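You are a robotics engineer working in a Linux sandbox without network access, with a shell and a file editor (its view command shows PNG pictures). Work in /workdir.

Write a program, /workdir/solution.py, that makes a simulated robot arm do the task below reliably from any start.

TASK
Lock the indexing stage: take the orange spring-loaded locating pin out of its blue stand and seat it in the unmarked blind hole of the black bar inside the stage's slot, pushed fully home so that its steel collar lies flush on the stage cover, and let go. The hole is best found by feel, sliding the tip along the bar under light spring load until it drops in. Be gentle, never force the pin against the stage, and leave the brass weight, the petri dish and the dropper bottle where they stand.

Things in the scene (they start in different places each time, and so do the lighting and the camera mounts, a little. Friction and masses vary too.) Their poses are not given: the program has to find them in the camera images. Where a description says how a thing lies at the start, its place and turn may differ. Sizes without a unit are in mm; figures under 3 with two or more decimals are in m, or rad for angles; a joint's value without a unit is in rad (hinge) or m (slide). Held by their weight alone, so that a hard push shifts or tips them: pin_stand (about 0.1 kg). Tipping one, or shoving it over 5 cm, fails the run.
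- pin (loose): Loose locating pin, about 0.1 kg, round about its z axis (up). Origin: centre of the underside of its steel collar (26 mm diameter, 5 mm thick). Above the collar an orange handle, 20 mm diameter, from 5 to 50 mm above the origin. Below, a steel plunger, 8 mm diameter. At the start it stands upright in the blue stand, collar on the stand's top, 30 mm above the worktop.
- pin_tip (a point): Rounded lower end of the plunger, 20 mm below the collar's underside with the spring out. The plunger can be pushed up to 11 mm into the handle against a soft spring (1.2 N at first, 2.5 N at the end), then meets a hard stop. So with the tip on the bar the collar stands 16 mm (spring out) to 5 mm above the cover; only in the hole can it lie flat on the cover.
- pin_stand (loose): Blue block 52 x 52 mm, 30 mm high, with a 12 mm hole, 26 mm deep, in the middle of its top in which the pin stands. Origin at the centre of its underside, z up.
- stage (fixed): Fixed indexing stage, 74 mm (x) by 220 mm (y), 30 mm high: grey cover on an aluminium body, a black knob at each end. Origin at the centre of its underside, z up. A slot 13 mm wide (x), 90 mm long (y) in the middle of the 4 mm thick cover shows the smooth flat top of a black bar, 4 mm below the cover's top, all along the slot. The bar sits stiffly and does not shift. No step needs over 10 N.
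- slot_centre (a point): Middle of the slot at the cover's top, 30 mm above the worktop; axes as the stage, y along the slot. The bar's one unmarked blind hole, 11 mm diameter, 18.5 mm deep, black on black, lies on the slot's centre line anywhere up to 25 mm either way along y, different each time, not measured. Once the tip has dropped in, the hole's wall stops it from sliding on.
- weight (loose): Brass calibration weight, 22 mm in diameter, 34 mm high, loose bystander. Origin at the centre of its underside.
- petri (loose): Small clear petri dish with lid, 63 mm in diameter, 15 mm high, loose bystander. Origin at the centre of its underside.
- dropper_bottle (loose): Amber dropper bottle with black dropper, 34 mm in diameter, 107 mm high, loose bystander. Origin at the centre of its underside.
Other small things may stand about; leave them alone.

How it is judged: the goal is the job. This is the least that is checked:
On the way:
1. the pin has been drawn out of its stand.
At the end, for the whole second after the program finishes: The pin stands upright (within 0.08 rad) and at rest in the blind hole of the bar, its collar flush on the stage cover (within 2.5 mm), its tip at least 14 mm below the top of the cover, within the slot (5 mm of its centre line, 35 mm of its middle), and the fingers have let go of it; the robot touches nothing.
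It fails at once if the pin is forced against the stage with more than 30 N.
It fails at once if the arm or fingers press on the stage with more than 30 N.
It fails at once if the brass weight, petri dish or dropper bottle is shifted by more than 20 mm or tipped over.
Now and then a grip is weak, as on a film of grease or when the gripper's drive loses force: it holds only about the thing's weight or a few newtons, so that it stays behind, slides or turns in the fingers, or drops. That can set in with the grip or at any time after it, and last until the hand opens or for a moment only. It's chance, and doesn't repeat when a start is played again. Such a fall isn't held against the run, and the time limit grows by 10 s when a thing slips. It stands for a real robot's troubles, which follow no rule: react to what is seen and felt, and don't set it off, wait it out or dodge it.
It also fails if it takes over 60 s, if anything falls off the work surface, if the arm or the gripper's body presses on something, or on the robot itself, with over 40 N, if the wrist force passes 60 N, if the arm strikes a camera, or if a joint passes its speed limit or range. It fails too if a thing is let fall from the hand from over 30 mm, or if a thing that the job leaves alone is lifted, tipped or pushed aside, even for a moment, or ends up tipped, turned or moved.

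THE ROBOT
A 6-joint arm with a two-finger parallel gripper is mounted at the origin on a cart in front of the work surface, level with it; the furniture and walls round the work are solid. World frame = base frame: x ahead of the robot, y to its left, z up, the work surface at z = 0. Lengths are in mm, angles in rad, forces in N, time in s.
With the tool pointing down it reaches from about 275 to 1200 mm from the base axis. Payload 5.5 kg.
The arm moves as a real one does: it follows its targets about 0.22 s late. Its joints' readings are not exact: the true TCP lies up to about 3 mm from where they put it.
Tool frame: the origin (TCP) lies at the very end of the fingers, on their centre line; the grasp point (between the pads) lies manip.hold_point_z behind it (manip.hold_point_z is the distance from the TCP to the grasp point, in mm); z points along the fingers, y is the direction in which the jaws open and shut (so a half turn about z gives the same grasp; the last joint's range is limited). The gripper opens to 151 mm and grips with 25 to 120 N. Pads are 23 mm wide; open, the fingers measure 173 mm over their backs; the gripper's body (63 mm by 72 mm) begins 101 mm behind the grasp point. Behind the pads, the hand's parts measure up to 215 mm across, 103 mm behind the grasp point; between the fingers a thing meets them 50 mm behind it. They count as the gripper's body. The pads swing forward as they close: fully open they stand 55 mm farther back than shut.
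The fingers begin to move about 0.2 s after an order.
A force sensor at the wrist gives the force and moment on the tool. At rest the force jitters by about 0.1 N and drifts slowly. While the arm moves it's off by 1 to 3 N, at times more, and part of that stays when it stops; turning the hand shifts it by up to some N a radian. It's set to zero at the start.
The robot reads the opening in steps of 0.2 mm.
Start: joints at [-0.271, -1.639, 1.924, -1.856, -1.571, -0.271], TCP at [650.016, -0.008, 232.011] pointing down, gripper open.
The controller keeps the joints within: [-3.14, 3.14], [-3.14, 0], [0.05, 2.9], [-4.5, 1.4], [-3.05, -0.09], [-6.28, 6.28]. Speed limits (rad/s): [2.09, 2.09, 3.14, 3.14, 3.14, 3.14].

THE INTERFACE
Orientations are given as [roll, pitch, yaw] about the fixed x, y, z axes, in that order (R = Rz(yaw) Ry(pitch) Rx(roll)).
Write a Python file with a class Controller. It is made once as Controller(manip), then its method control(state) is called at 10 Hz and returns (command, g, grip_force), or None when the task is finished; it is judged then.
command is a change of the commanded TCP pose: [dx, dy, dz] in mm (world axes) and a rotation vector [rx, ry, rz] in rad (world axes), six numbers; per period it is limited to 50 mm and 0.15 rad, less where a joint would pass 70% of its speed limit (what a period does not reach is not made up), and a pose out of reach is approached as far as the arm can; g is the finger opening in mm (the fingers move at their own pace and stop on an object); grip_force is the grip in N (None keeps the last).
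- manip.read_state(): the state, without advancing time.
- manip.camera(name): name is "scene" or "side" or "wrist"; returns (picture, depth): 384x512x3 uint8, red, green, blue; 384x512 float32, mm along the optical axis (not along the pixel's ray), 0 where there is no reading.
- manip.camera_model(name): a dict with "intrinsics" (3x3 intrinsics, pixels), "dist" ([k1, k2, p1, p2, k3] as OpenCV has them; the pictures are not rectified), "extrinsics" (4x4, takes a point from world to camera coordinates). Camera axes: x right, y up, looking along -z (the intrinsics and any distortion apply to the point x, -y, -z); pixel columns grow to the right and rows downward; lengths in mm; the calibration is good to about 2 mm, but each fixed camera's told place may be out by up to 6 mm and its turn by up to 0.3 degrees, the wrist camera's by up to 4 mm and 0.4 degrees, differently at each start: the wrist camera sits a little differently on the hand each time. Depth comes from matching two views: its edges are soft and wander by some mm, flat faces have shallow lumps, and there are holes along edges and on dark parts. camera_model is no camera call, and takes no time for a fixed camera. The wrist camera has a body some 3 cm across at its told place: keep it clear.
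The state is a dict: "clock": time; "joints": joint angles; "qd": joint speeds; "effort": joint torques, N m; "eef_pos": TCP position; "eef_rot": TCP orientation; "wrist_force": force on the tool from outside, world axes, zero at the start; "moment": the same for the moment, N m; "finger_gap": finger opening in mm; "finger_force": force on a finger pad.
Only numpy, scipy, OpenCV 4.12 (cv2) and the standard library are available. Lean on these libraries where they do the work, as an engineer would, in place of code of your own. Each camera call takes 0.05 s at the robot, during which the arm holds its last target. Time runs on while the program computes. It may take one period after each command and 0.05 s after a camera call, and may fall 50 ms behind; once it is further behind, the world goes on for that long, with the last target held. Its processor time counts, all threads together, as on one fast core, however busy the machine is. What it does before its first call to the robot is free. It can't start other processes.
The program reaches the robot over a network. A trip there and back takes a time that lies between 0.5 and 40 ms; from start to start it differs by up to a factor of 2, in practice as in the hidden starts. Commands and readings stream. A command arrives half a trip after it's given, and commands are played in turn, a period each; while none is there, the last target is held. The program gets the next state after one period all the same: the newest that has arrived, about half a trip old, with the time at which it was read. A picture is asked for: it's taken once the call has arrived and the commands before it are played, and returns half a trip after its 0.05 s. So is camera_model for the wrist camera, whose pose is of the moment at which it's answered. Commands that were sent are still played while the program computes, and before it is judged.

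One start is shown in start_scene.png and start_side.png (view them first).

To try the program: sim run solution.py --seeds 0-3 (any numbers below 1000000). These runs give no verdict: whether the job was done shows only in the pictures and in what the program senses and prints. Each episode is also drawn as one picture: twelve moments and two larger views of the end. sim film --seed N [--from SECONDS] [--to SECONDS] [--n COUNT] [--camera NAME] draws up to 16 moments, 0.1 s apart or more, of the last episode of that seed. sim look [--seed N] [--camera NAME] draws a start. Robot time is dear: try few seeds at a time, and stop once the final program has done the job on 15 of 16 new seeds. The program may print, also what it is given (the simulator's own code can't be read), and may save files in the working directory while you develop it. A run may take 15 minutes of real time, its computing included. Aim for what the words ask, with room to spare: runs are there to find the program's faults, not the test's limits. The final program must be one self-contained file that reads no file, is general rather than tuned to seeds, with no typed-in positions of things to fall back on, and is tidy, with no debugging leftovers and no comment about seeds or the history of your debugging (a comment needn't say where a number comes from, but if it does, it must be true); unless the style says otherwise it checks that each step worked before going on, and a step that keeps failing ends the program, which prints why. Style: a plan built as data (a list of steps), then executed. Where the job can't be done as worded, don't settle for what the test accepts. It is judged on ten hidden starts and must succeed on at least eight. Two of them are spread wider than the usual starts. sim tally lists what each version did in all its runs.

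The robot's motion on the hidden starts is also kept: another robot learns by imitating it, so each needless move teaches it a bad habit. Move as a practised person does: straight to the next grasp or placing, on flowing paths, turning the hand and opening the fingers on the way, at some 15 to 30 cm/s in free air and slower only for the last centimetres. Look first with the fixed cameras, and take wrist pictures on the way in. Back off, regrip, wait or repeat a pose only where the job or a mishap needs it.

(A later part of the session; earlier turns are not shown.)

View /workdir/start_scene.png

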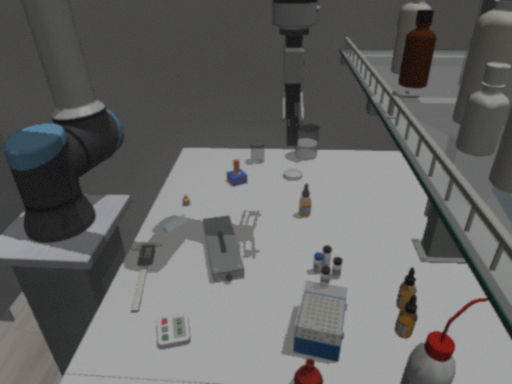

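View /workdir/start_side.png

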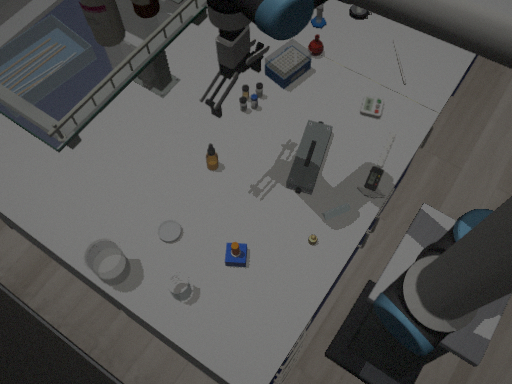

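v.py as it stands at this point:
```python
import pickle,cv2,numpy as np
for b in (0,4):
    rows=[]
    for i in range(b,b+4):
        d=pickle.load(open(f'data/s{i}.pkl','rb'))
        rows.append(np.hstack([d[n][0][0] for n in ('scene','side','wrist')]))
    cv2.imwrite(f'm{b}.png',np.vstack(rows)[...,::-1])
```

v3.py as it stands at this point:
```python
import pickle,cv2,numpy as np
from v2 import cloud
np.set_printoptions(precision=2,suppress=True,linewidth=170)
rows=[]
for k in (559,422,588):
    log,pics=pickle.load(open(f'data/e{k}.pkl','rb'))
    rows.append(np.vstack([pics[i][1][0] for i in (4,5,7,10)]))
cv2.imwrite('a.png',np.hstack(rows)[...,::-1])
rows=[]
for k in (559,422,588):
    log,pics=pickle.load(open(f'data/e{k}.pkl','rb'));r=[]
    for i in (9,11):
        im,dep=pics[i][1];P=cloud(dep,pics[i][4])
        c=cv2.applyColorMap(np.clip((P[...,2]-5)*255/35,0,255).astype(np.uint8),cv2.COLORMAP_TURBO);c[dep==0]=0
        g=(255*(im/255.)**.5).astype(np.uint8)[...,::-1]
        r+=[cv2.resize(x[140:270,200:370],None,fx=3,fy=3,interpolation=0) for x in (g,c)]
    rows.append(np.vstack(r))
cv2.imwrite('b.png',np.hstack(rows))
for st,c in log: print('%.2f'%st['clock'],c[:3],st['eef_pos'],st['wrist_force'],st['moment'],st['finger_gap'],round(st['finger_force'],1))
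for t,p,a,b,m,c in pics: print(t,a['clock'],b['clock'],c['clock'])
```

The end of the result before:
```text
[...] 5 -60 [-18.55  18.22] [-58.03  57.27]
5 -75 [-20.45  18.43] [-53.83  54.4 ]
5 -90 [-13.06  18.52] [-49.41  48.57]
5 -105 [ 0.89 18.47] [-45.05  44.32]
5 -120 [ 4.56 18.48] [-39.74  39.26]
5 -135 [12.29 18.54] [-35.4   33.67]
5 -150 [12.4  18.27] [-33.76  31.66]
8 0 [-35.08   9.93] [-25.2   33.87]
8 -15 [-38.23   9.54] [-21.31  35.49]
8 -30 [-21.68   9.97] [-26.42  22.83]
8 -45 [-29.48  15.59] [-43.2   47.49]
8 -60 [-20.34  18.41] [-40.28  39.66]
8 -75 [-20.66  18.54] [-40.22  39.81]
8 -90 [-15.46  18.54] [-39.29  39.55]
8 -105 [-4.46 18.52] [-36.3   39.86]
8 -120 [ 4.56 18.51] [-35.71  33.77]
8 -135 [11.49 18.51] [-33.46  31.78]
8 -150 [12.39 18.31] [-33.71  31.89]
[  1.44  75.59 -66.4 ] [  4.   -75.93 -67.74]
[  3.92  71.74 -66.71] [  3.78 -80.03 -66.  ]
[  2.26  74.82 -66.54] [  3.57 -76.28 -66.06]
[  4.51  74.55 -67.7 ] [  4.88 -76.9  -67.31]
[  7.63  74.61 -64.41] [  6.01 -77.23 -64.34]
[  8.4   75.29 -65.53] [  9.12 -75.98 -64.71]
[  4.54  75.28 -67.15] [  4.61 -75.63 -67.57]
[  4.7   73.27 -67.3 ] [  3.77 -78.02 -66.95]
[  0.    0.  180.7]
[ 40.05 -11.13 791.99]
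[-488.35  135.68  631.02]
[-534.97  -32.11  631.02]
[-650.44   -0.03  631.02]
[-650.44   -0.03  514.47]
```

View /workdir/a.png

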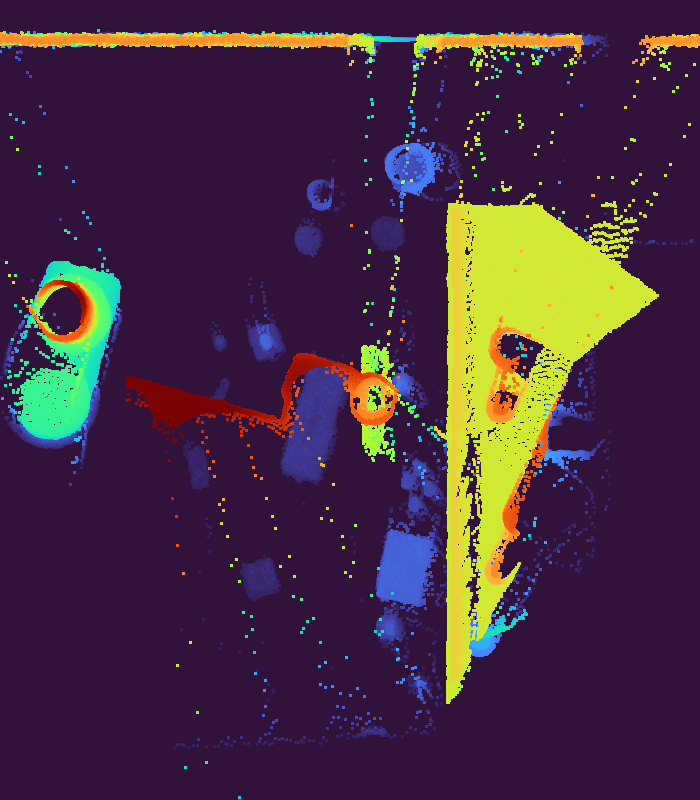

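```bash
cd /workdir; cat > p1.py <<'E'
"""Seat the spring-loaded locating pin in the blind hole of the indexing stage.

The fixed cameras find the pin and the stage.  The wrist camera sees the held pin and
the slot in one picture, so that its mounting error cancels.  The tip is then slid along
the bar under spring load until it drops into the hole, and the pin is pushed home.
The steps are listed in PLAN, near the end.  Units: mm, rad, N, s.
"""
from collections import Counter, deque, namedtuple

import cv2
import numpy as np
from scipy.interpolate import CubicHermiteSpline
from scipy.optimize import least_squares
from scipy.spatial import cKDTree
from scipy.spatial.transform import Rotation

# The things. Heights on the pin count from the collar's underside.
HANDLE_RADIUS, HANDLE_FOOT, HANDLE_TOP, PLUNGER = 10.0, 5.0, 50.0, 20.0
HANDLE_MID = (HANDLE_FOOT + HANDLE_TOP) / 2
STAND_TOP, COVER_TOP, BAR_TOP = 30.0, 30.0, 26.0
STAGE_SIZE, SLOT_SIZE = np.array([74.0, 220.0]), np.array([13.0, 90.0])
HOLE_RANGE = 25.0

UP = np.array([0.0, 0.0, 1.0])
STILL = np.zeros(3)


def unit(v):
    return v / np.linalg.norm(v)


def at_height(point, z):
    return np.array([point[0], point[1], z])


def heading(angle):
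    return np.array([np.cos(angle), np.sin(angle), 0.0])


def angle_between(a, b):
    return np.arctan2(np.linalg.norm(np.cross(a, b)), a @ b)


def turn_onto(a, b):
    """The least rotation that takes direction a to direction b."""
    return Rotation.align_vectors([b], [a])[0]


class Pin(namedtuple("Pin", "origin axis")):
    """Pose of the pin: centre of the collar's underside, and the way up the handle."""

    def at(self, height):
        return self.origin + height * self.axis

    def in_hand(self, pos, rot):
        return Pin(rot.inv().apply(self.origin - pos), rot.inv().apply(self.axis))

    def in_world(self, pos, rot):
        return Pin(pos + rot.apply(self.origin), rot.apply(self.axis))


class Slot(namedtuple("Slot", "centre along")):
    """Pose of the slot: its middle at the cover's top, and its long direction."""

    @property
    def across(self):
        return np.cross(self.along, UP)

    def at(self, distance, z):
        return at_height(self.centre + distance * self.along, z)


# ------------------------------------------------------------------ seeing

class Lens:
    """A camera's intrinsics, and the ray of each pixel in camera axes."""

    def __init__(self, model, shape=(384, 512)):
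        self.matrix, self.dist = np.array(model["intrinsics"]), np.array(model["dist"])
        pixels = np.dstack(np.indices(shape, np.float32)[::-1]).reshape(-1, 1, 2)
        xy = cv2.undistortPoints(pixels, self.matrix, self.dist).reshape(*shape, 2)
        self.rays = np.dstack([xy[..., 0], -xy[..., 1], np.full(shape, -1, np.float32)])


class View:
    """A picture with its world points; the camera pose is levelled on the worktop."""

    def __init__(self, rgb, depth, lens, eye, rot):
        self.rgb, self.depth, self.lens, self.valid = rgb, depth, lens, depth > 0
        self.hsv = cv2.cvtColor(rgb, cv2.COLOR_RGB2HSV)
        local = lens.rays * depth[..., None]
        sample = rot.apply(local[::6, ::6][self.valid[::6, ::6]]) + eye
        sample = sample[(np.abs(sample[:, 2]) < 14) & (np.hypot(*sample[:, :2].T) > 250)]
        if len(sample) > 200:
            basis = np.c_[sample[:, :2] - eye[:2], np.ones(len(sample))]
            error = np.abs(sample[:, 2] - np.median(sample[:, 2]))
            for _ in range(4):
                keep = error <= 3 * np.median(error)
                plane = np.linalg.lstsq(basis[keep], sample[keep, 2], rcond=None)[0]
                error = np.abs(basis @ plane - sample[:, 2])
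            rot = turn_onto(np.r_[-plane[:2], 1.0], UP) * rot
            eye = eye - plane[2] * UP
        self.eye, self.axes = eye, rot.as_matrix()
        self.points = cv2.transform(local, np.c_[self.axes, eye])
        self.height = np.where(self.valid, self.points[..., 2], -np.inf)

    def project(self, points):
        local = (np.reshape(points, (-1, 3)) - self.eye) @ self.axes * [1, -1, -1]
        return cv2.projectPoints(local, STILL, STILL, self.lens.matrix, self.lens.dist)[0][:, 0]

    def onto_plane(self, points, z):
        """Where the lines of sight to the points cross height z."""
        rays = points - self.eye
        return self.eye + rays * (z - self.eye[2]) / rays[:, 2:]

    def from_above(self, slot, z, half_size, step):
        """Log brightness on a level grid about a slot pose: columns across, rows along."""
        nodes = 9
        x, y = np.meshgrid(*(np.linspace(-half, half, nodes) for half in half_size))
        grid = slot.at(0, z) + x[..., None] * slot.across + y[..., None] * slot.along
        pixels = self.project(grid).reshape(nodes, nodes, 2)
        wx, wy = (np.maximum(0, 1 - np.abs(
            np.linspace(0, nodes - 1, round(2 * half / step) + 1)[:, None] - np.arange(nodes)))
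            for half in half_size)
        maps = [np.float32(wy @ pixels[..., k] @ wx.T) for k in (0, 1)]
        grey = np.float32(cv2.cvtColor(self.rgb, cv2.COLOR_RGB2GRAY))
        return np.log(cv2.remap(grey, *maps, cv2.INTER_LINEAR) + 15)


def blobs(mask, min_area):
    """The connected parts of a mask, each as (rows, columns)."""
    count, labels, stats, _ = cv2.connectedComponentsWithStats(np.uint8(mask))
    for k in range(1, count):
        x, y, w, h, area = stats[k]
        if area >= min_area:
            rows, cols = np.nonzero(labels[y:y + h, x:x + w] == k)
            yield rows + y, cols + x


def morph(image, operation, size):
    return cv2.morphologyEx(image, operation, np.ones((size, size), np.uint8))


def orange_things(view):
    """Orange patches near the worktop or in the hand, each as (centre, pixels)."""
    mask = morph(cv2.inRange(view.hsv, (6, 130, 25), (18, 255, 255)), cv2.MORPH_CLOSE, 5)
    found = []
    for pixels in blobs(mask, 12):
        points = view.points[pixels][view.valid[pixels]]
        if len(points) >= 6:
            centre = np.median(points, axis=0).astype(float)
            scale = np.linalg.norm(centre - view.eye) / view.lens.matrix[0, 0]
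            if centre[2] > 0 and 100 < len(pixels[0]) * scale ** 2 < 2500:
                found.append((centre, pixels))
    return found


def find_stand(view):
    """The middle of the blue top that has an orange handle over it, or None."""
    blue = cv2.inRange(view.hsv, (98, 120, 20), (125, 255, 255)) > 0
    blue = view.points[blue & (np.abs(view.height - STAND_TOP) < 10)][:, :2]
    best, support = None, 15
    for centre, _ in orange_things(view):
        near = blue[np.linalg.norm(blue - centre[:2], axis=1) < 45]
        if len(near) > support and 0 < centre[2] - STAND_TOP < HANDLE_TOP + 10:
            middle = (cv2.minAreaRect(near)[0] + centre[:2]) / 2
            best, support = at_height(middle, STAND_TOP), len(near)
    return best


def find_stage(view):
    """A rough slot pose from the flat top that has the stage's size, or None."""
    level = np.abs(view.height - COVER_TOP) < 9
    mask = morph(morph(np.uint8(level), cv2.MORPH_CLOSE, 3), cv2.MORPH_OPEN, 5)
    best, misfit = None, 70.0
    for pixels in blobs(mask, 250):
        centre, size, degrees = cv2.minAreaRect(view.points[pixels][level[pixels], :2])
        error = np.abs(np.sort(size) - STAGE_SIZE).sum()
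        if error < misfit:
            along = heading(np.radians(degrees + 90 * (size[0] < size[1])))
            best, misfit = Slot(at_height(centre, COVER_TOP), along), error
    return best


def find_slot(view, guess):
    """The slot's pose, from the outline of the dark bar near a rough pose, or None."""
    step, z = 0.5, (COVER_TOP + BAR_TOP) / 2
    sight = guess.centre - view.eye
    hidden = (COVER_TOP - BAR_TOP) * np.abs([sight @ guess.across, sight @ guess.along] / sight[2])
    size = SLOT_SIZE - hidden
    template = np.pad(np.zeros(np.int32(size[::-1] / step), np.float32), 8, constant_values=1)
    match = cv2.matchTemplate(view.from_above(guess, z, (28, 72), step), template,
                              cv2.TM_CCOEFF_NORMED)
    _, score, _, place = cv2.minMaxLoc(match)
    if score < 0.35:
        return None
    shift = (place - (np.array(match.shape[::-1]) - 1) / 2) * step
    slot = Slot(guess.centre + shift @ [guess.across, guess.along], guess.along)
    for _ in range(2):
        middle, width = dark_bands(view.from_above(slot, z, (11, 40), step), step)
        good = np.abs(width - size[0]) < 2
        if good.mean() < 0.4:
            return None
        line = np.float32(np.c_[middle, np.linspace(-40, 40, len(middle))][good])
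        dx, dy, x, y = cv2.fitLine(line, cv2.DIST_HUBER, 0.3, 0.01, 0.001).ravel()
        slot = Slot(slot.centre + (x - y * dx / dy) * slot.across,
                    unit(slot.along + dx / dy * slot.across))
    middle, length = dark_bands(view.from_above(slot, z, (3, 51), step).T, step)
    good = np.abs(length - size[1]) < 4
    return Slot(slot.at(np.median(middle[good]) if good.any() else 0.0, COVER_TOP), slot.along)


def dark_bands(image, step):
    """Offset and width of the dark band in the middle of each row."""
    slope = np.gradient(cv2.GaussianBlur(image, (0, 0), 1.0), axis=1)
    half = image.shape[1] // 2
    left, right = slope[:, :half].argmin(axis=1) - half, slope[:, half:].argmax(axis=1)
    return (left + right) * step / 2, (right - left) * step


def find_dip(view, slot):
    """How far along the slot the depth picture dips below the bar, or None."""
    deep = view.points[view.valid & (view.height < BAR_TOP - 3)
                       & (np.abs(view.points[..., 0] - slot.centre[0]) < 50)
                       & (np.abs(view.points[..., 1] - slot.centre[1]) < 50)]
    offsets = view.onto_plane(deep, BAR_TOP - 1.5) - slot.centre
    along = offsets[np.abs(offsets @ slot.across) < SLOT_SIZE[0] / 2] @ slot.along
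    along = along[np.abs(along) < HOLE_RANGE + 7]
    if len(along) < 12:
        return None
    along = along[np.abs(along - np.median(along)) < 8]
    return float(np.mean(np.percentile(along, [5, 95]))) if len(along) >= 12 else None


def fit_handle(view, outline, points, middle, axis):
    """Fit the handle's cylinder to its outline and depth points: (cost, middle, axis)."""
    angles = np.linspace(0, 2 * np.pi, 24, endpoint=False)
    circle = np.c_[np.cos(angles), np.sin(angles)]
    reach = (outline @ circle.T).max(axis=0)
    frame = turn_onto(UP, axis).as_matrix()

    def axes(x):
        return frame @ cv2.Rodrigues(np.r_[x[3:5], 0.0])[0]

    def misfit(x):
        turned = axes(x)
        rim = x[:3] + HANDLE_RADIUS * circle @ turned[:, :2].T
        half = HANDLE_TOP - HANDLE_MID
        pixels = view.project(np.r_[rim + half * turned[:, 2], rim - half * turned[:, 2]])
        local = (points - x[:3]) @ turned
        outside = np.maximum(np.hypot(*local[:, :2].T) - HANDLE_RADIUS, np.abs(local[:, 2]) - half)
        return np.r_[(pixels @ circle.T).max(axis=0) + x[5] - reach, 0.5 * outside, x[5]]

    fit = least_squares(misfit, np.r_[middle, 0, 0, 0], loss="soft_l1", f_scale=0.5,
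                        x_scale=[1, 1, 1, 0.04, 0.04, 1], ftol=1e-3, max_nfev=20)
    return fit.cost / len(fit.fun), fit.x[:3], axes(fit.x)[:, 2]


def find_pin(view, guess, radius=40.0):
    """The pin's pose in a wrist picture, near a rough pose, or None."""
    near = [(len(pixels[0]), centre, pixels) for centre, pixels in orange_things(view)
            if np.linalg.norm(centre - guess.at(HANDLE_MID)) < radius]
    if not near:
        return None
    _, centre, pixels = max(near, key=lambda thing: thing[0])
    mask = np.zeros(view.depth.shape, np.uint8)
    mask[pixels] = 1
    chroma = cv2.subtract(view.rgb[..., 0], view.rgb[..., 2])
    bright = chroma > 0.5 * np.percentile(chroma[pixels], 30)
    mask = morph(morph(morph(mask, cv2.MORPH_DILATE, 3) & bright, cv2.MORPH_CLOSE, 5),
                 cv2.MORPH_OPEN, 3)
    points = view.points[(morph(mask, cv2.MORPH_ERODE, 7) > 0) & view.valid]
    if len(points) < 30:
        return None
    outline = cv2.convexHull(cv2.findNonZero(mask))[:, 0]
    longest = np.linalg.eigh(np.cov(points.T))[1][:, 2]
    points = points[np.linspace(0, len(points) - 1, 120).astype(int)]
    middle = centre + HANDLE_RADIUS * unit(centre - view.eye)
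    fit = fit_handle(view, outline, points, middle, guess.axis)
    if fit[0] > 0.05:
        fit = min(fit, fit_handle(view, outline, points, middle, longest), key=lambda f: f[0])
    cost, middle, axis = fit
    find_pin.cost = cost  #DEV
    if cost > 0.3:
        return None
    ways = [Pin(middle - HANDLE_MID * way, way) for way in (axis, -axis)]
    if abs(axis[2]) > 0.5:
        return max(ways, key=lambda pin: pin.axis[2])
    cloud = view.points[np.abs(view.height - middle[2]) < 30]
    return max(ways, key=lambda pin: np.sum(
        np.linalg.norm(cloud - pin.at(-PLUNGER / 3) - 5 * UP, axis=1) < 8))


E
cat > t1.py <<'E'
from p1 import *
import pickle,time
np.set_printoptions(precision=2,suppress=True,linewidth=170)
cv2.setNumThreads(1)
for i in range(8):
    d=pickle.load(open(f'data/s{i}.pkl','rb'))
    for n in ('side','scene'):
        t=time.process_time();(im,dep),m=d[n];T=np.linalg.inv(m['extrinsics']);v=View(im,dep,Lens(m),T[:3,3],Rotation.from_matrix(T[:3,:3]))
        s=find_stage(v);s2=find_slot(v,s);print(i,n,find_stand(v),s.centre,s.along,s2 and (s2.centre,s2.along),round(time.process_time()-t,3))
        print('     ',[(c.round().astype(int).tolist(),int(np.median(v.hsv[p][:,0]))) for c,p in orange_things(v)])
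for k in (559,422,588):
    log,pics=pickle.load(open(f'data/e{k}.pkl','rb'));L=Lens(pics[0][4]);print(k)
    for tag,(im,dep),a,b,m,c in pics[5:11]:
        t=time.process_time();T=np.linalg.inv(m['extrinsics']);v=View(im,dep,L,T[:3,3],Rotation.from_matrix(T[:3,:3]));R=Rotation.from_euler('xyz',c['eef_rot']);p=c['eef_pos']
        g=Pin(at_height(p,30) if tag=='above' else p-14*UP,UP);pin=find_pin(v,g);h=pin.in_hand(p,R)
        print(tag,pin.origin,np.degrees(pin.axis[:2]),h.origin,h.at(27.5),round(find_pin.cost,3),end=' ')
        if tag[:2]=='st':
            al=-R.apply([0,1,0]);al[2]=0;s=find_slot(v,Slot(at_height(p-30*al,30),al));print(s and (s.centre,np.degrees(np.arctan2(*s.along[:2])).round(2),find_dip(v,s)),end='')
        print(round(time.process_time()-t,3))
E
OMP_NUM_THREADS=1 python3 t1.py; python3 -c "import scipy;print(scipy.__version__)"
```

```text
0 side [463.46 312.42  30.  ] [563.6  -69.91  30.  ] [0.46 0.89 0.  ] (array([563.87, -70.61,  30.  ]), array([0.48, 0.88, 0.  ])) 0.023
      [([879, 6, 425], 10), ([670, -446, 32], 6), ([695, 53, 43], 18), ([461, 314, 69], 14)]
0 scene [466.59 306.53  30.  ] [564.09 -73.78  30.  ] [0.47 0.88 0.  ] (array([564.63, -72.08,  30.  ]), array([0.47, 0.89, 0.  ])) 0.018
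      [([467, 303, 64], 11)]
1 side [420.9  394.04  30.  ] [424.69  -7.4   30.  ] [-0.45  0.9   0.  ] (array([424.25,  -7.34,  30.  ]), array([-0.44,  0.9 ,  0.  ])) 0.02
      [([885, 10, 427], 9), ([669, -449, 35], 4), ([701, 72, 38], 18), ([420, 394, 72], 14)]
1 scene [422.64 386.9   30.  ] [427.41  -6.56  30.  ] [-0.43  0.9   0.  ] None 0.017
      [([423, 385, 62], 13), ([709, 49, 44], 17), ([879, -341, 50], 17)]
2 side [463.05 306.09  30.  ] [582.73 -79.26  30.  ] [0.4  0.92 0.  ] (array([582.66, -77.87,  30.  ]), array([0.39, 0.92, 0.  ])) 0.017
      [([890, 12, 422], 9), ([672, -453, 43], 5), ([677, 137, 41], 18), ([462, 307, 68], 14)]
2 scene [459.09 298.51  30.  ] [574.22 -77.6   30.  ] [0.4  0.92 0.  ] (array([573.71, -77.92,  30.  ]), array([0.4 , 0.92, 0.  ])) 0.017
      [([460, 295, 55], 12), ([676, 108, 46], 17), ([874, -339, 48], 17)]
3 side [550.36 218.41  30.  ] [516.84 -12.67  30.  ] [-0.07  1.    0.  ] (array([515.32, -14.28,  30.  ]), array([-0.08,  1.  ,  0.  ])) 0.017
      [([668, -438, 30], 5), ([674, 138, 43], 18), ([549, 219, 65], 12)]
3 scene [549.85 216.28  30.  ] [514.92 -15.19  30.  ] [-0.09  1.    0.  ] None 0.016
      [([551, 213, 52], 13), ([683, 113, 44], 18), ([877, -336, 46], 18)]
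4 side [462.53 210.    30.  ] [592.92  15.99  30.  ] [0.39 0.92 0.  ] (array([592.1 ,  13.35,  30.  ]), array([0.4 , 0.92, 0.  ])) 0.018
      [([885, 7, 429], 14), ([676, 188, 48], 18), ([461, 212, 69], 14)]
4 scene [455.84 213.12  30.  ] [585.24  22.    30.  ] [0.41 0.91 0.  ] (array([584.12,  20.86,  30.  ]), array([0.39, 0.92, 0.  ])) 0.017
      [([457, 209, 69], 10), ([875, -341, 47], 17)]
5 side [543.71 116.67  30.  ] [ 527.87 -122.76   30.  ] [0.2  0.98 0.  ] (array([ 526.16, -125.73,   30.  ]), array([0.21, 0.98, 0.  ])) 0.017
      [([669, -443, 31], 3), ([665, 67, 35], 18), ([543, 119, 66], 11)]
5 scene [547.39 112.2   30.  ] [ 528.64 -124.03   30.  ] [0.19 0.98 0.  ] None 0.017
      [([548, 109, 63], 12), ([679, 42, 41], 17), ([879, -340, 49], 17)]
6 side [501.66 361.13  30.  ] [504.57 -84.59  30.  ] [0.11 0.99 0.  ] (array([502.85, -84.65,  30.  ]), array([0.13, 0.99, 0.  ])) 0.018
      [([889, 16, 422], 10), ([664, -444, 35], 5), ([690, 104, 44], 19), ([499, 363, 61], 13)]
6 scene [502.83 354.47  30.  ] [503.96 -84.67  30.  ] [0.12 0.99 0.  ] (array([503.43, -85.36,  30.  ]), array([0.11, 0.99, 0.  ])) 0.017
      [([504, 352, 62], 10), ([878, -337, 48], 17)]
7 side [428.48 123.38  30.  ] [530.1  -37.74  30.  ] [0.28 0.96 0.  ] (array([529.66, -38.39,  30.  ]), array([0.26, 0.97, 0.  ])) 0.017
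      [([875, -2, 424], 14), ([888, 22, 417], 13), ([696, 48, 49], 18), ([428, 125, 69], 14)]
7 scene [430.58 114.12  30.  ] [529.83 -41.11  30.  ] [0.25 0.97 0.  ] (array([528.79, -44.45,  30.  ]), array([0.28, 0.96, 0.  ])) 0.018
      [([899, -31, 505], 11), ([431, 109, 72], 11), ([875, -340, 47], 18)]
559
above [461.76 311.87  30.11] [ 1.98 -0.69] [ 2.97  0.59 79.9 ] [ 3.96  0.43 52.42] 0.034 0.011
at [462.  311.8  30.1] [ 1.32 -0.53] [-0.91  1.63 14.11] [ -0.23   1.55 -13.38] 0.037 0.011
grip [462.52 312.51  30.04] [ 1.3 -0.8] [-0.9   0.87 14.07] [ -0.16   0.91 -13.42] 0.036 0.011
up [462.96 312.45 120.28] [ 0.79 -0.48] [-0.65  0.87 20.03] [-0.2   0.89 -7.46] 0.041 0.009
st150 [572.23 -42.92 135.31] [0.27 0.02] [-0.38  1.67 14.58] [ -0.27   1.6  -12.92] 0.039 (array([562.76, -71.98,  30.  ]), np.float64(28.15), 14.701166374550114)0.013
st105 [572.55 -43.21  90.69] [-0.2   0.19] [-0.11  1.58 14.34] [ -0.25   1.55 -13.16] 0.042 (array([562.81, -71.94,  30.  ]), np.float64(27.98), 15.162084010263388)0.012
422
above [417.92 397.31  30.35] [1.71 0.73] [ 0.25 -7.13 79.66] [ 1.14 -7.09 52.18] 0.04 0.011
at [417.74 396.83  30.24] [1.67 1.17] [-1.76  1.55 13.97] [ -0.8    1.38 -13.52] 0.041 0.009
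grip [417.07 401.04  30.23] [0.05 0.65] [-1.06 -2.49 14.18] [ -0.89  -2.77 -13.32] 0.038 0.009
up [416.25 400.76 120.59] [1.26 1.16] [-1.8  -2.6  19.09] [-1.   -2.84 -8.39] 0.039 0.01
st150 [406.98  19.77 134.75] [1.08 0.96] [-2.28 -2.27 15.12] [ -1.62  -2.48 -12.37] 0.036 (array([422.15,  -5.17,  30.  ]), np.float64(-25.51), -8.290456216743246)0.013
st105 [407.94  19.81  89.95] [-0.42  0.46] [-1.24 -2.11 15.09] [ -1.33  -2.4  -12.41] 0.036 (array([421.96,  -4.66,  30.  ]), np.float64(-25.26), -9.409446384643118)0.012
588
above [459.24 306.8   29.67] [ 1.81 -0.35] [-7.42  6.57 80.34] [-6.56  6.38 52.86] 0.039 0.012
at [459.31 306.77  29.63] [ 1.94 -0.77] [-2.07 -0.   14.58] [ -1.07  -0.03 -12.91] 0.034 0.009
grip [460.47 307.46  29.83] [ 1.09 -0.42] [-1.62 -0.79 14.56] [ -1.04  -0.82 -12.94] 0.036 0.009
up [460.61 307.43 119.64] [ 0.63 -0.32] [-1.41 -0.88 20.68] [-1.07 -0.86 -6.82] 0.041 0.009
st150 [598.41 -45.35 134.93] [ 0.61 -0.23] [-1.68 -0.28 14.98] [ -1.37  -0.29 -12.52] 0.033 (array([576.42, -77.05,  30.  ]), np.float64(23.84), 5.123610120674733)0.013
st105 [598.74 -45.83  90.19] [0.32 0.01] [-1.34 -0.14 14.87] [ -1.21  -0.2  -12.63] 0.034 (array([576.15, -76.85,  30.  ]), np.float64(23.67), 5.302799792326346)0.014
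1.16.1
```

```bash
cd /workdir; python3 - <<'E'
s=open('p1.py').read()
s=s.replace("    find_pin.cost = cost  #DEV\n","")
s=s.replace("""    if abs(axis[2]) > 0.5:
        return max(ways, key=lambda pin: pin.axis[2])
""","""    if abs(axis @ guess.axis) > 0.6:
        return max(ways, key=lambda pin: pin.axis @ guess.axis)
    # The pin has turned far from the guess: its lower end is where the plunger sticks out.
""")
s=s.replace("UP = np.array([0.0, 0.0, 1.0])\n",'''# The robot.
PERIOD, EXPOSURE = 0.1, 0.05
WRIST_BACK, WRIST_LINK, SHOULDER_OFFSET = 399.0, 120.0, 174.0
PAD_HALF_WIDTH = 11.5
STIFFNESS = 12.0                # N/mm at the TCP
HAND_SPHERES = np.array([       # x, y, z in the tool frame, and radius
    [0, 30, -15, 17], [0, -30, -15, 17], [0, 35, -65, 32], [0, -35, -65, 32],
    [0, 0, -135, 52], [0, 0, -195, 55], [0, 0, -260, 60], [83, -7, -224, 40],
    [0, 0, -330, 70], [0, 0, -WRIST_BACK, 85]], float)

# How the job is done.
OPEN_GAP, EMPTY_GAP, GRIP_FORCE = 50.0, 12.0, 60.0
GRIP_HEIGHT = 14.0              # finger ends above the collar's underside
FREE_SPEED, ACCELERATION, TURN_SPEED = 300.0, 800.0, 1.2
LOOK_DISTANCE, LOOK_SPEED = 100.0, 110.0
PRELOAD = 5.0                   # plunger travel while sliding
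RUN_UP = 10.0                   # the slide starts this far short of a dip seen in the bar
SLIDE_SPEED = 11.0
SEAT_FORCE, BUMP_FORCE = 2.5, 14.0
MAX_FAILURES = 4                # per step

UP = np.array([0.0, 0.0, 1.0])
''')
s+='''def solid_points(view, hand_pos):
    """Points of whatever stands on or over the worktop, without the robot itself."""
    depth = cv2.medianBlur(view.depth, 3)
    steady = morph(depth, cv2.MORPH_GRADIENT, 3) < 30
    points = view.points[steady & (view.height > 14) & (view.height < 900)][::3]
    outward = unit(at_height(hand_pos, 0))
    ahead, aside = points @ outward, points @ np.cross(UP, outward)
    arm = ((points[:, 2] > hand_pos[2] - 50) & (np.abs(aside) < 280)
           & (ahead < hand_pos @ outward + 130))
    radius = np.hypot(ahead, aside)
    return points[~arm & (radius > 300) & (radius < 1300)]


# ------------------------------------------------------------------ moving

class StepFailed(Exception):
    """A step did not have its effect."""


class PinLost(StepFailed):
    """The pin is no longer between the fingers."""


def hand_turn(yaw, lean=0.0):
    """The hand pointing down, its camera towards `yaw`, its back leaning that way by `lean`."""
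    return Rotation.from_euler("xyz", [np.pi, lean, yaw])


def yaw_of(rot):
    x, y, _ = np.cross(UP, rot.apply([0, 1, 0]))
    return np.arctan2(y, x)


class Surroundings:
    """What the hand and the wrist have to keep clear of."""

    def __init__(self, points):
        self.points, self.tree = points, cKDTree(points, balanced_tree=False)

    def clearance(self, pos, rot):
        centres, radii = pos + rot.apply(HAND_SPHERES[:, :3]), HAND_SPHERES[:, 3]
        wrist = centres[-1]
        radius = np.hypot(*wrist[:2])
        if radius < 300:
            return -np.inf
        bearing = np.arctan2(wrist[1], wrist[0]) - np.arcsin(SHOULDER_OFFSET / radius)
        left = heading(bearing + np.pi / 2)
        knuckle = wrist + WRIST_LINK * unit(np.cross(left, rot.apply(UP)))
        centres = np.vstack([centres, knuckle, knuckle - 135 * left])
        distances = self.tree.query(centres, distance_upper_bound=120)[0]
        return np.min(distances - np.r_[radii, 85, 85])

    def choose(self, poses, start):
        """The first hand pose that is clear, as is the way to it from the pose `start`."""
        best, most = None, -15.0
        for pos, rot in poses:
            room = self.clearance(pos, rot)
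            turn = (rot * start[1].inv()).as_rotvec()
            hover = pos - LOOK_DISTANCE * rot.apply(UP)
            for share in (1.0, 0.75, 0.5, 0.25):
                if room > most:
                    between = start[0] + share * (hover - start[0])
                    room = min(room, self.clearance(at_height(between, max(between[2], 130)),
                                                    Rotation.from_rotvec(share * turn) * start[1]))
            if room >= 0:
                return pos, rot
            if room > most:
                best, most = (pos, rot), room
        if best is None:
            raise StepFailed("there is no room for the hand")
        return best

    def top_between(self, a, b):
        """The height of the tallest thing on the worktop near the way from a to b."""
        low = self.points[self.points[:, 2] < 200]
        way, offsets = (b - a)[:2], low[:, :2] - a[:2]
        share = np.clip(offsets @ way / max(way @ way, 1), 0, 1)
        top = low[np.linalg.norm(offsets - np.outer(share, way), axis=1) < 55, 2].max(initial=0)
        return top if top < 55 else top + 25    # depth misses thin tops such as a dropper's


class Arm:
    """Motion, grip and pictures.  The motions are generators of commands."""

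    def __init__(self, manip):
        self.manip, self.state = manip, manip.read_state()
        self.pos, self.rot = self.pose()        # the commanded pose
        self.velocity, self.gap, self.holding = STILL, self.state["finger_gap"], False
        self.forces = deque([STILL], maxlen=4)
        self.lenses, self.mounts = {}, {}
        for name in ("side", "scene", "wrist"):
            model = manip.camera_model(name)
            place = np.linalg.inv(model["extrinsics"])
            self.lenses[name] = Lens(model)
            self.mounts[name] = place[:3, 3], Rotation.from_matrix(place[:3, :3])
        eye, rot = self.mounts["wrist"]
        self.mounts["wrist"] = self.rot.inv().apply(eye - self.pos), self.rot.inv() * rot

    def sense(self, state):
        self.state = state
        self.forces.append(np.array(state["wrist_force"]))

    def pose(self, state=None):
        state = state or self.state
        return np.array(state["eef_pos"], float), Rotation.from_euler("xyz", state["eef_rot"])

    def force(self, samples=1):
        return np.mean(list(self.forces)[-samples:], axis=0)

    def fixed_view(self, name):
        return View(*self.manip.camera(name), self.lenses[name], *self.mounts[name])

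    def centre_wrist_camera(self):
        """Correct the camera's place along the jaws: the open fingers are symmetric."""
        _, depth = self.manip.camera("wrist")
        eye, rot = self.mounts["wrist"]
        near = (depth > 0) & (depth < 250)
        points = eye + rot.apply(self.lenses["wrist"].rays[near] * depth[near, None])
        y = points[np.abs(points[:, 2] + 62) < 12, 1]
        if min(np.sum(y > 0), np.sum(y < 0)) > 200:
            error = (np.median(y[y > 0]) + np.median(y[y < 0])) / 2
            self.mounts["wrist"] = eye - [0, np.clip(error, -4, 4), 0], rot

    def wrist_view(self):
        """Take a wrist picture and coast on for a period; returns (view, hand pose then)."""
        before = self.manip.read_state()
        picture = self.manip.camera("wrist")
        after = self.manip.read_state()
        yield from self.step(self.pos + self.velocity * PERIOD)
        share = 1 - EXPOSURE / max(after["clock"] - before["clock"], EXPOSURE)
        (pos, rot), (later_pos, later_rot) = self.pose(before), self.pose(after)
        pos = pos + share * (later_pos - pos)
        rot = Rotation.from_rotvec(share * (later_rot * rot.inv()).as_rotvec()) * rot
        eye, mount = self.mounts["wrist"]
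        return View(*picture, self.lenses["wrist"], pos + rot.apply(eye), rot * mount), (pos, rot)

    def step(self, pos, rot=None):
        """Command one period, then check for a lost pin and for a bump."""
        rot = self.rot if rot is None else rot
        shift, turn = pos - self.pos, (rot * self.rot.inv()).as_rotvec()
        self.pos, self.rot, self.velocity = pos, rot, shift / PERIOD
        yield np.r_[shift, turn], self.gap, GRIP_FORCE
        if self.holding and self.state["finger_gap"] < EMPTY_GAP:
            self.holding = False
            raise PinLost("the pin slipped out of the fingers")
        force = self.force()
        if np.linalg.norm(force) > BUMP_FORCE and force @ shift < 0:
            back = self.pose()[0] + 2 * unit(force)
            shift, self.pos, self.velocity = back - self.pos, back, STILL
            yield np.r_[shift, STILL], self.gap, GRIP_FORCE
            raise StepFailed("the hand met an unexpected resistance")

    def wait(self, periods=1):
        for _ in range(periods):
            yield from self.step(self.pos)

    def settle(self):
        """Brake, let the arm catch up, and take over its pose if it fell short."""
        while np.linalg.norm(self.velocity) > 60:
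            yield from self.step(self.pos + 0.5 * self.velocity * PERIOD)
        for _ in range(8):
            yield from self.wait()
            if np.linalg.norm(self.pose()[0] - self.pos) < 1.5:
                return
        self.pos, self.rot = self.pose()

    def glide(self, goal, rot=None, exit_velocity=STILL, speed=FREE_SPEED):
        """Go on from the present velocity to a pose, on the quickest gentle cubic."""
        start = self.rot
        turn = STILL if rot is None else (rot * start.inv()).as_rotvec()
        swing = WRIST_BACK * np.linalg.norm(np.cross(turn, start.apply(UP)))
        least = 1.5 * max(np.linalg.norm(turn) / TURN_SPEED, swing / FREE_SPEED)
        speed = max(speed, np.linalg.norm(self.velocity))
        for count in range(int(least / PERIOD) + 1, 100):
            times = PERIOD * np.arange(count + 1)
            path = CubicHermiteSpline(times[[0, -1]], [self.pos, goal],
                                      [self.velocity, exit_velocity])(times)
            velocities = np.vstack([self.velocity, np.diff(path, axis=0) / PERIOD, exit_velocity])
            changes = np.linalg.norm(np.diff(velocities, axis=0), axis=1)
            if (np.linalg.norm(velocities, axis=1).max() <= speed + 1
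                    and changes.max() <= ACCELERATION * PERIOD):
                break
        for point, u in zip(path[1:], times[1:] / times[-1]):
            yield from self.step(point, Rotation.from_rotvec(turn * u * u * (3 - 2 * u)) * start)

    def open(self):
        self.holding, self.gap = False, OPEN_GAP
        for _ in range(15):
            yield from self.wait()
            if self.state["finger_gap"] > 2 * HANDLE_RADIUS + 4:
                return
        raise StepFailed("the fingers do not open")


# ------------------------------------------------------------------ the steps

def straightened(pin, axis, tolerance=0.045):
    """The pin with the expected axis, unless it is seen to lean by more than the noise."""
    if angle_between(pin.axis, axis) > tolerance:
        return pin
    return Pin(pin.at(20) - 20 * axis, axis)


def is_seated(pin, slot):
    offset = pin.origin - slot.centre
    return (abs(offset[2]) < 1.8 and angle_between(pin.axis, UP) < 0.08
            and abs(offset @ slot.across) < 5 and abs(offset @ slot.along) < HOLE_RANGE + 6)


class Job:
    """The steps, and what they know of the scene."""

    def __init__(self, arm):
        self.arm = arm
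        self.stand = self.slot = self.surroundings = None
        self.other_orange = []      # places of things that might be taken for the pin
        self.pin = None             # in the world, while it is not held
        self.hold = None            # in the hand
        self.dip = None             # where along the slot the hole seems to be
        self.trust_dip = True
        self.confirmed = False      # the hole was felt where it was seen
        self.free_force = STILL     # the force reading with the pin touching nothing

    def tip(self):
        """Where the tip would be now with the spring out."""
        return self.hold.in_world(*self.arm.pose()).at(-PLUNGER)

    def hand_for_tip(self, point):
        return point - self.arm.rot.apply(self.hold.at(-PLUNGER))

    def see_hold(self):
        """Measure the pin's pose in the hand; returns the view and how far the tip has moved."""
        view, pose = yield from self.arm.wrist_view()
        pin = find_pin(view, self.hold.in_world(*pose), radius=50)
        if pin is None:
            raise StepFailed("the pin is not seen in the hand")
        seen = pin.in_hand(*pose)
        axis = unit(seen.axis * [1, 0, 1])      # the pads keep it square to the jaws
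        seen = straightened(Pin(seen.at(20) - 20 * axis, axis), self.hold.axis)
        moved, self.hold = seen.at(-PLUNGER) - self.hold.at(-PLUNGER), seen
        return view, moved

    def grasps(self, yaw):
        """Hand poses that take the pin by its handle, the most convenient first."""
        pin = self.pin
        if pin.axis[2] > 0.7:
            for turn in (0, 0.4, -0.4, 0.8, -0.8, 1.2, -1.2, 1.57):
                yield pin.at(GRIP_HEIGHT), turn_onto(UP, pin.axis) * hand_turn(yaw + turn)
            return
        # A lying pin is taken with the hand leaning back, so that it can be held upright later.
        for lean in (0.65, 0.5, 0.38, 0.26):
            rot = hand_turn(np.arctan2(pin.axis[1], pin.axis[0]), lean)
            yield pin.at(24) + (PAD_HALF_WIDTH * np.sin(lean) - HANDLE_RADIUS) * UP, rot

    def survey(self):
        """Find the stand with the pin, the stage and the obstacles with the fixed cameras."""
        arm = self.arm
        views = [arm.fixed_view(name) for name in ("side", "scene")]
        stands = [stand for stand in map(find_stand, views) if stand is not None]
        slots = [slot for slot in map(find_stage, views) if slot is not None]
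        if not stands or not slots:
            yield from arm.wait()
            raise StepFailed("the stage is not seen" if stands else "the pin's stand is not seen")
        self.stand, self.slot, self.pin = stands[0], slots[0], Pin(stands[0], UP)
        self.other_orange = [centre for view in views for centre, _ in orange_things(view)
                             if np.linalg.norm((centre - self.stand)[:2]) > 40]
        points = np.vstack([solid_points(view, arm.pos) for view in views])
        on_pin = (np.linalg.norm((points - self.stand)[:, :2], axis=1) < 45) & (points[:, 2] > 34)
        self.surroundings = Surroundings(points[~on_pin])
        arm.centre_wrist_camera()

    def reach(self):
        """Swing over the pin, look at it on the way down, and put the fingers round it."""
        arm = self.arm
        arm.gap = OPEN_GAP
        yaw = yaw_of(arm.rot)
        across = np.arctan2(self.slot.across[1], self.slot.across[0])
        yaw += (across - yaw + np.pi / 2) % np.pi - np.pi / 2       # jaws along the slot
        pos, rot = self.surroundings.choose(self.grasps(yaw), (arm.pos, arm.rot))
        ahead = rot.apply(UP)
        if (np.linalg.norm(np.cross(pos - arm.pos, ahead)) > 15
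                or (rot * arm.rot.inv()).magnitude() > 0.2):
            yield from arm.glide(pos - LOOK_DISTANCE * ahead, rot, LOOK_SPEED * ahead)
            yield from arm.step(arm.pos + LOOK_SPEED * PERIOD * ahead)
            view, _ = yield from arm.wrist_view()
            pin = find_pin(view, self.pin)
            if pin is None or angle_between(pin.axis, self.pin.axis) > 0.3:
                raise StepFailed("the pin is not where it was expected")
            pos = pos + pin.at(HANDLE_MID) - self.pin.at(HANDLE_MID)
            self.pin = Pin(pin.at(HANDLE_MID) - HANDLE_MID * self.pin.axis, self.pin.axis)
        yield from arm.glide(pos, rot, speed=150)

    def grip(self):
        """Close the fingers, giving way if they press down as they swing forward."""
        arm = self.arm
        yield from arm.wait()
        arm.gap = 0.0
        for _ in range(20):
            yield from arm.step(arm.pos + max(arm.force()[2] - 7, 0) / (2 * STIFFNESS) * UP)
            gap = arm.state["finger_gap"]
            if gap < EMPTY_GAP:
                break
            if gap < 2 * HANDLE_RADIUS + 2 and arm.state["finger_force"] > GRIP_FORCE / 2:
                self.hold, arm.holding = self.pin.in_hand(*arm.pose()), True
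                return
        raise StepFailed("the fingers have no firm grip on the handle")

    def draw(self):
        """Lift the pin straight out, and see whether it comes along with the fingers."""
        arm = self.arm
        start = arm.pos
        way = self.pin.axis if self.pin.axis[2] > 0.7 else UP
        yield from arm.glide(start + 50 * way, exit_velocity=LOOK_SPEED * UP, speed=150)
        _, moved = yield from self.see_hold()
        if np.linalg.norm(moved) > 8 and self.pin.axis[2] > 0.7:
            print("SLIP", moved)

    def carry(self):
        """Bring the pin upright over the slot, and measure both on the way down."""
        arm, slot = self.arm, self.slot
        lean = -np.arctan2(self.hold.axis[0], -self.hold.axis[2])
        leaning = abs(lean) > 0.35
        # An upright hand has its jaws along the slot; a leaning one leans along it.
        way = slot.along if leaning else slot.across
        yaw = np.arctan2(way[1], way[0])
        turns = [(hand_turn(yaw + flip + off, lean), abs(off))
                 for flip in (0, np.pi) for off in np.linspace(-1.2, 1.2, 9)]
        turns.sort(key=lambda turn: (turn[0] * arm.rot.inv()).magnitude() + 2 * turn[1])
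        pos, rot = self.surroundings.choose(
            ((slot.centre - rot.apply(self.hold.origin), rot) for rot, _ in turns),
            (arm.pos, arm.rot))
        hover = pos - LOOK_DISTANCE * rot.apply(UP)
        if leaning:     # the handle would hide the slot: look at it past the fingers
            jaws = rot.apply([0, 1, 0])
            hover += jaws * np.copysign(50 + 45 * abs(jaws @ slot.along), jaws @ hover)
        hang = np.linalg.norm(self.hold.at(-PLUNGER))
        safe = self.surroundings.top_between(arm.pos, hover) + hang + 25
        if arm.pos[2] < safe - 10:
            yield from arm.glide(at_height(arm.pos, safe), exit_velocity=LOOK_SPEED * UP)
        hover[2] = max(hover[2], safe)
        if leaning or np.linalg.norm(hover - arm.pos) < 60:
            yield from arm.glide(hover, rot)
            yield from arm.settle()
        else:
            yield from arm.glide(hover, rot, -LOOK_SPEED * UP)
            yield from arm.step(arm.pos - LOOK_SPEED * PERIOD * UP)
        found = self.dip = None
        for _ in range(2):
            view, _ = yield from self.see_hold()
            found = find_slot(view, self.slot) or found
            if found is not None:
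                self.slot, self.dip = found, find_dip(view, found)
            if self.dip is not None:
                break
        if found is None:
            raise StepFailed("the slot is not seen")
        if angle_between(arm.rot.apply(self.hold.axis), UP) > 0.06:
            raise StepFailed("the pin has turned in the fingers")

    def touch_down(self):
        """Set the tip on the bar, short of the hole, and load the spring lightly."""
        arm = self.arm
        if not self.trust_dip:
            self.dip = None
        if self.dip is not None and self.dip < 0:
            self.slot, self.dip = Slot(self.slot.centre, -self.slot.along), -self.dip
        start = -HOLE_RANGE - 7 if self.dip is None else self.dip - RUN_UP
        yield from arm.glide(self.hand_for_tip(self.slot.at(start, COVER_TOP + 5)),
                             exit_velocity=-30 * UP, speed=180)
        readings = []
        for z in np.linspace(COVER_TOP + 5, BAR_TOP - PRELOAD, 6)[1:]:
            yield from arm.step(self.hand_for_tip(self.slot.at(start, z)))
            if not readings or self.tip()[2] > BAR_TOP + 1.5:
                readings.append(arm.force())
        self.free_force = np.mean(readings[-3:], axis=0)
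        yield from arm.wait(3)
        if np.linalg.norm(arm.force() - self.free_force) > 6:
            raise StepFailed("the pin meets more than its spring's force")

    def slide(self):
        """Slide the tip along the bar until the spring lets go or the hole's wall stops it."""
        arm, slot = self.arm, self.slot
        readings = [arm.force()]
        while (place := (self.tip() - slot.centre) @ slot.along) < HOLE_RANGE + 5:
            force = arm.force()
            change = force - np.median(readings[-12:], axis=0)
            readings.append(force)
            dropped = change[2] < -1.1 and force[2] - self.free_force[2] < 0.9
            stopped = change @ slot.along < -2.0
            if len(readings) > 4 and (dropped or stopped):
                felt = place - 2.0 if stopped else place + 0.5
                self.confirmed = self.dip is not None and abs(felt - self.dip) < 2.5
                hole = (felt + self.dip) / 2 if self.confirmed else felt
                print("DROP", dropped, stopped, place, self.dip, change)
                yield from arm.step(self.hand_for_tip(slot.at(hole, BAR_TOP - PRELOAD)))
                return
            yield from arm.step(arm.pos + SLIDE_SPEED * PERIOD * slot.along)
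        self.trust_dip = self.dip is None
        raise StepFailed("the tip did not drop in anywhere along the bar")

    def push_home(self):
        """Lower the collar onto the cover, giving way sideways, and see that it lies flush."""
        arm = self.arm
        home = self.hand_for_tip(self.slot.at(0, COVER_TOP - PLUNGER))[2]
        while arm.pos[2] > home - 3:
            force = arm.force() - self.free_force
            if force[2] > SEAT_FORCE:
                yield from arm.step(at_height(arm.pos, arm.pose()[0][2]))
                break
            sideways = at_height(force, 0)
            give = 0.25 * unit(sideways) if np.linalg.norm(sideways) > 1.5 else STILL
            speed = np.clip(6 * (arm.pos[2] - home - 1), 3, 20 if self.confirmed else 5)
            yield from arm.step(arm.pos + give - speed * PERIOD * UP)
        yield from arm.wait()
        yield from self.see_hold()
        print("SEAT", self.hold.in_world(*arm.pose()), home, arm.pose()[0])
        if not is_seated(self.hold.in_world(*arm.pose()), self.slot):
            raise StepFailed("the collar is not flush on the cover")

    def let_go(self):
        """Open the fingers, draw the hand back, and see that the pin stays seated."""
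        arm = self.arm
        self.pin = self.hold.in_world(*arm.pose())
        yield from arm.open()
        yield from arm.glide(arm.pos - 55 * arm.rot.apply(UP))
        yield from arm.wait()
        view, _ = yield from arm.wrist_view()
        pin = find_pin(view, self.pin)
        print("END", pin)
        if pin is None or not is_seated(pin, self.slot):
            raise StepFailed("the pin did not stay seated")

    def lift_off(self):
        """Raise the held pin clear of the stage, and see how it sits in the hand."""
        arm = self.arm
        yield from arm.glide(at_height(arm.pos, max(arm.pos[2], COVER_TOP + LOOK_DISTANCE)))
        yield from self.see_hold()

    def find_again(self):
        """Open the hand, and find where the pin has come to rest."""
        arm = self.arm
        yield from arm.settle()
        yield from arm.open()
        if arm.pos[2] < LOOK_DISTANCE:
            yield from arm.glide(at_height(arm.pos, LOOK_DISTANCE + 10))
            yield from arm.settle()
        last = None
        for _ in range(25):
            view, _ = yield from arm.wrist_view()
            place = self.loose_orange(view)
            pin = None if place is None else find_pin(view, Pin(place - HANDLE_MID * UP, UP))
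            if pin is not None and last is not None:
                if np.linalg.norm(pin.at(20) - last.at(20)) < 1.0:
                    self.pin = straightened(pin, UP, 0.06)
                    return
            last = pin
            if pin is not None:
                yield from arm.wait()
                continue
            for name in ("side", "scene"):
                if place is None:
                    place = self.loose_orange(arm.fixed_view(name))
            if place is None:
                raise StepFailed("the pin is nowhere to be seen")
            rot = hand_turn(yaw_of(arm.rot))
            yield from arm.glide(at_height(place - rot.apply([30, 0, 0]), 150), rot)
            yield from arm.settle()
        raise StepFailed("the pin is not seen at rest")

    def loose_orange(self, view):
        """The place of the orange thing nearest to the hand that is no bystander, or None."""
        places = [centre for centre, pixels in orange_things(view)
                  if centre[2] < 110 and 8 <= np.median(view.hsv[pixels][:, 0]) <= 16
                  and all(np.linalg.norm(centre - other) > 25 for other in self.other_orange)]
        return min(places, key=lambda place: np.linalg.norm(place - self.arm.pos), default=None)


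# ------------------------------------------------------------------ the plan

# After a failure the step's remedy is run, and the plan is taken up again at `resume`.
Step = namedtuple("Step", "action remedy resume")

FIND_AGAIN = Step(Job.find_again, Job.find_again, Job.reach)
PLAN = [
    Step(Job.survey, None, Job.survey),
    Step(Job.reach, Job.find_again, Job.reach),
    Step(Job.grip, Job.find_again, Job.reach),
    Step(Job.draw, Job.find_again, Job.reach),
    Step(Job.carry, Job.lift_off, Job.carry),
    Step(Job.touch_down, Job.lift_off, Job.carry),
    Step(Job.slide, Job.lift_off, Job.carry),
    Step(Job.push_home, Job.lift_off, Job.carry),
    Step(Job.let_go, Job.find_again, Job.reach),
]


def execute(plan, job):
    """Run the steps in turn; a step that keeps failing ends the program."""
    failures, todo = Counter(), list(plan)
    while todo:
        step = todo.pop(0)
        try:
            yield from step.action(job)
        except StepFailed as failure:
            name = step.action.__name__
            failures[name] += 1
            if failures[name] >= MAX_FAILURES:
                print(f"Giving up, step '{name}' keeps failing: {failure}.")
                return
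            print(f"Step '{name}' failed: {failure}.")
            _, remedy, resume = FIND_AGAIN if isinstance(failure, PinLost) else step
            todo = plan[[entry.action for entry in plan].index(resume):]
            if remedy is not None:
                todo.insert(0, Step(remedy, remedy, resume))
    print("The pin is seated and released.")


class Controller:
    def __init__(self, manip):
        cv2.setNumThreads(1)
        self.arm = Arm(manip)
        self.commands = execute(PLAN, Job(self.arm))

    def control(self, state):
        self.arm.sense(state)
        return next(self.commands, None)
'''
open('solution.py','w').write(s)
E
cat > wrap.py <<'E'

import pickle as _pk, traceback as _tb
np.set_printoptions(precision=2,suppress=True,linewidth=170)
_C=Controller; _V=View.__init__; _views=[]; _cur=['',0]
def _vi(s,rgb,depth,lens,eye,rot):
    _views.append((_cur[0],_cur[1],rgb,depth,dict(intrinsics=lens.matrix,dist=lens.dist),eye,rot.as_matrix())); _V(s,rgb,depth,lens,eye,rot)
View.__init__=_vi
class Controller(_C):
    def __init__(s,m): super().__init__(m); s.log=[]; s.n=0; s.marks=[]
    def control(s,st):
        _cur[1]=st['clock']
        try: r=super().control(st)
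        except Exception: print(_tb.format_exc()); r=None
        g=s.commands.gi_yieldfrom; name=g.__name__ if g else 'end'
        if name!=_cur[0]: s.marks.append('%s@%.1f'%(name,st['clock'])); s.n=0
        s.n+=1; _cur[0]=name
        #INJECT
        s.log.append((name,st,s.arm.pos.copy()))
        if r is None:
            k=int(_views[0][5].sum()*1000)%100000; print('KEY',k,*s.marks); _pk.dump((s.log,_views),open(f'data/r{k}.pkl','wb'))
        return r
E
cat > go.sh <<'E'
cat solution.py wrap.py > dev.py; sim run dev.py --seeds $1 | grep -v "drawn, pic\|printed:" | sed 's/peaks (.*limit): //'
E
cat > lg.py <<'E'
import pickle,sys,numpy as np
np.set_printoptions(precision=1,suppress=True,linewidth=170,floatmode='fixed')
log,v=pickle.load(open(f'data/r{sys.argv[1]}.pkl','rb'))
for n,st,c in log:
    if float(sys.argv[2])<=st['clock']<=float(sys.argv[3]): print('%.2f'%st['clock'],n[:6],c,st['eef_pos'],st['wrist_force'],round(st['finger_gap'],1),round(st['finger_force'],1))
E
sh go.sh 0-3
```

```text
seed 0: ran (12.97 s, 0.05 s of it while the program computed)
  {'wrist_N': 11.76, 'joint_speed': 0.27}
    DROP True False 13.72306602134452 15.099718387740761 [ 0.11 -0.11 -2.06]
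    SEAT Pin(origin=array([569.78, -59.15,  30.15]), axis=array([0., 0., 1.])) 44.99443758731175 [570.49 -57.34  44.91]
    END Pin(origin=array([568.58, -58.69,  30.08]), axis=array([ 0.03, -0.01,  1.  ]))
    The pin is seated and released.
    KEY 54349 reach@0.1 grip@3.1 draw@3.7 carry@4.4 touch_down@6.6 slide@7.8 push_home@8.9 let_go@10.6 end@11.7
seed 1: ran (13.34 s, 0.05 s of it while the program computed)
  {'wrist_N': 11.09, 'joint_speed': 0.32}
    DROP True False 7.664086749973012 9.114517230087522 [ 0.33  0.17 -1.87]
    SEAT Pin(origin=array([427.59, -16.29,  30.4 ]), axis=array([-0.,  0.,  1.])) 45.394413180876356 [427.85 -14.31  45.74]
    END Pin(origin=array([426.55, -16.64,  30.29]), axis=array([0.02, 0.02, 1.  ]))
    The pin is seated and released.
    KEY 125 reach@0.1 grip@3.5 draw@4.1 carry@4.7 touch_down@7.1 slide@8.3 push_home@9.4 let_go@11.0 end@12.0
seed 2: ran (13.39 s, 0.05 s of it while the program computed)
  {'wrist_N': 10.88, 'joint_speed': 0.25}
    DROP True False 3.793889873147416 5.340519987777675 [ 0.23  0.3  -1.85]
    SEAT Pin(origin=array([578.63, -74.01,  29.8 ]), axis=array([-0.,  0.,  1.])) 45.22233244907162 [579.39 -73.57  44.42]
    END Pin(origin=array([577.68, -73.73,  29.92]), axis=array([ 0.03, -0.  ,  1.  ]))
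    The pin is seated and released.
    KEY 95239 reach@0.1 grip@3.1 draw@3.7 carry@4.4 touch_down@6.7 slide@7.9 push_home@9.0 let_go@11.0 end@12.1
seed 3: ran (27.07 s, 0.05 s of it while the program computed)
  {'wrist_N': 10.64, 'joint_speed': 0.23}
    Step 'slide' failed: the tip did not drop in anywhere along the bar.
    DROP False True -30.840143129763526 None [ 0.06  2.23 -0.17]
    SEAT Pin(origin=array([515.54,  22.64,  37.94]), axis=array([-0.,  0.,  1.])) 45.21083449315945 [515.85  24.36  52.85]
    Step 'push_home' failed: the collar is not flush on the cover.
    DROP True False 27.173359239270972 None [-0.32 -0.26 -2.01]
    SEAT Pin(origin=array([519.73, -38.02,  30.01]), axis=array([-0.,  0.,  1.])) 45.12320304397616 [520.13 -36.29  44.93]
    END Pin(origin=array([518.22, -38.35,  30.18]), axis=array([0.04, 0.01, 1.  ]))
    The pin is seated and released.
    KEY 66431 reach@0.1 grip@2.5 draw@3.1 carry@3.8 touch_down@5.3 slide@6.5 lift_off@7.6 carry@8.5 touch_down@9.5 slide@11.0 push_home@11.4 lift_off@12.6 carry@13.5 touch_down@14.4 slide@15.9 push_home@21.6 let_go@24.7 end@25.8
4 run
```

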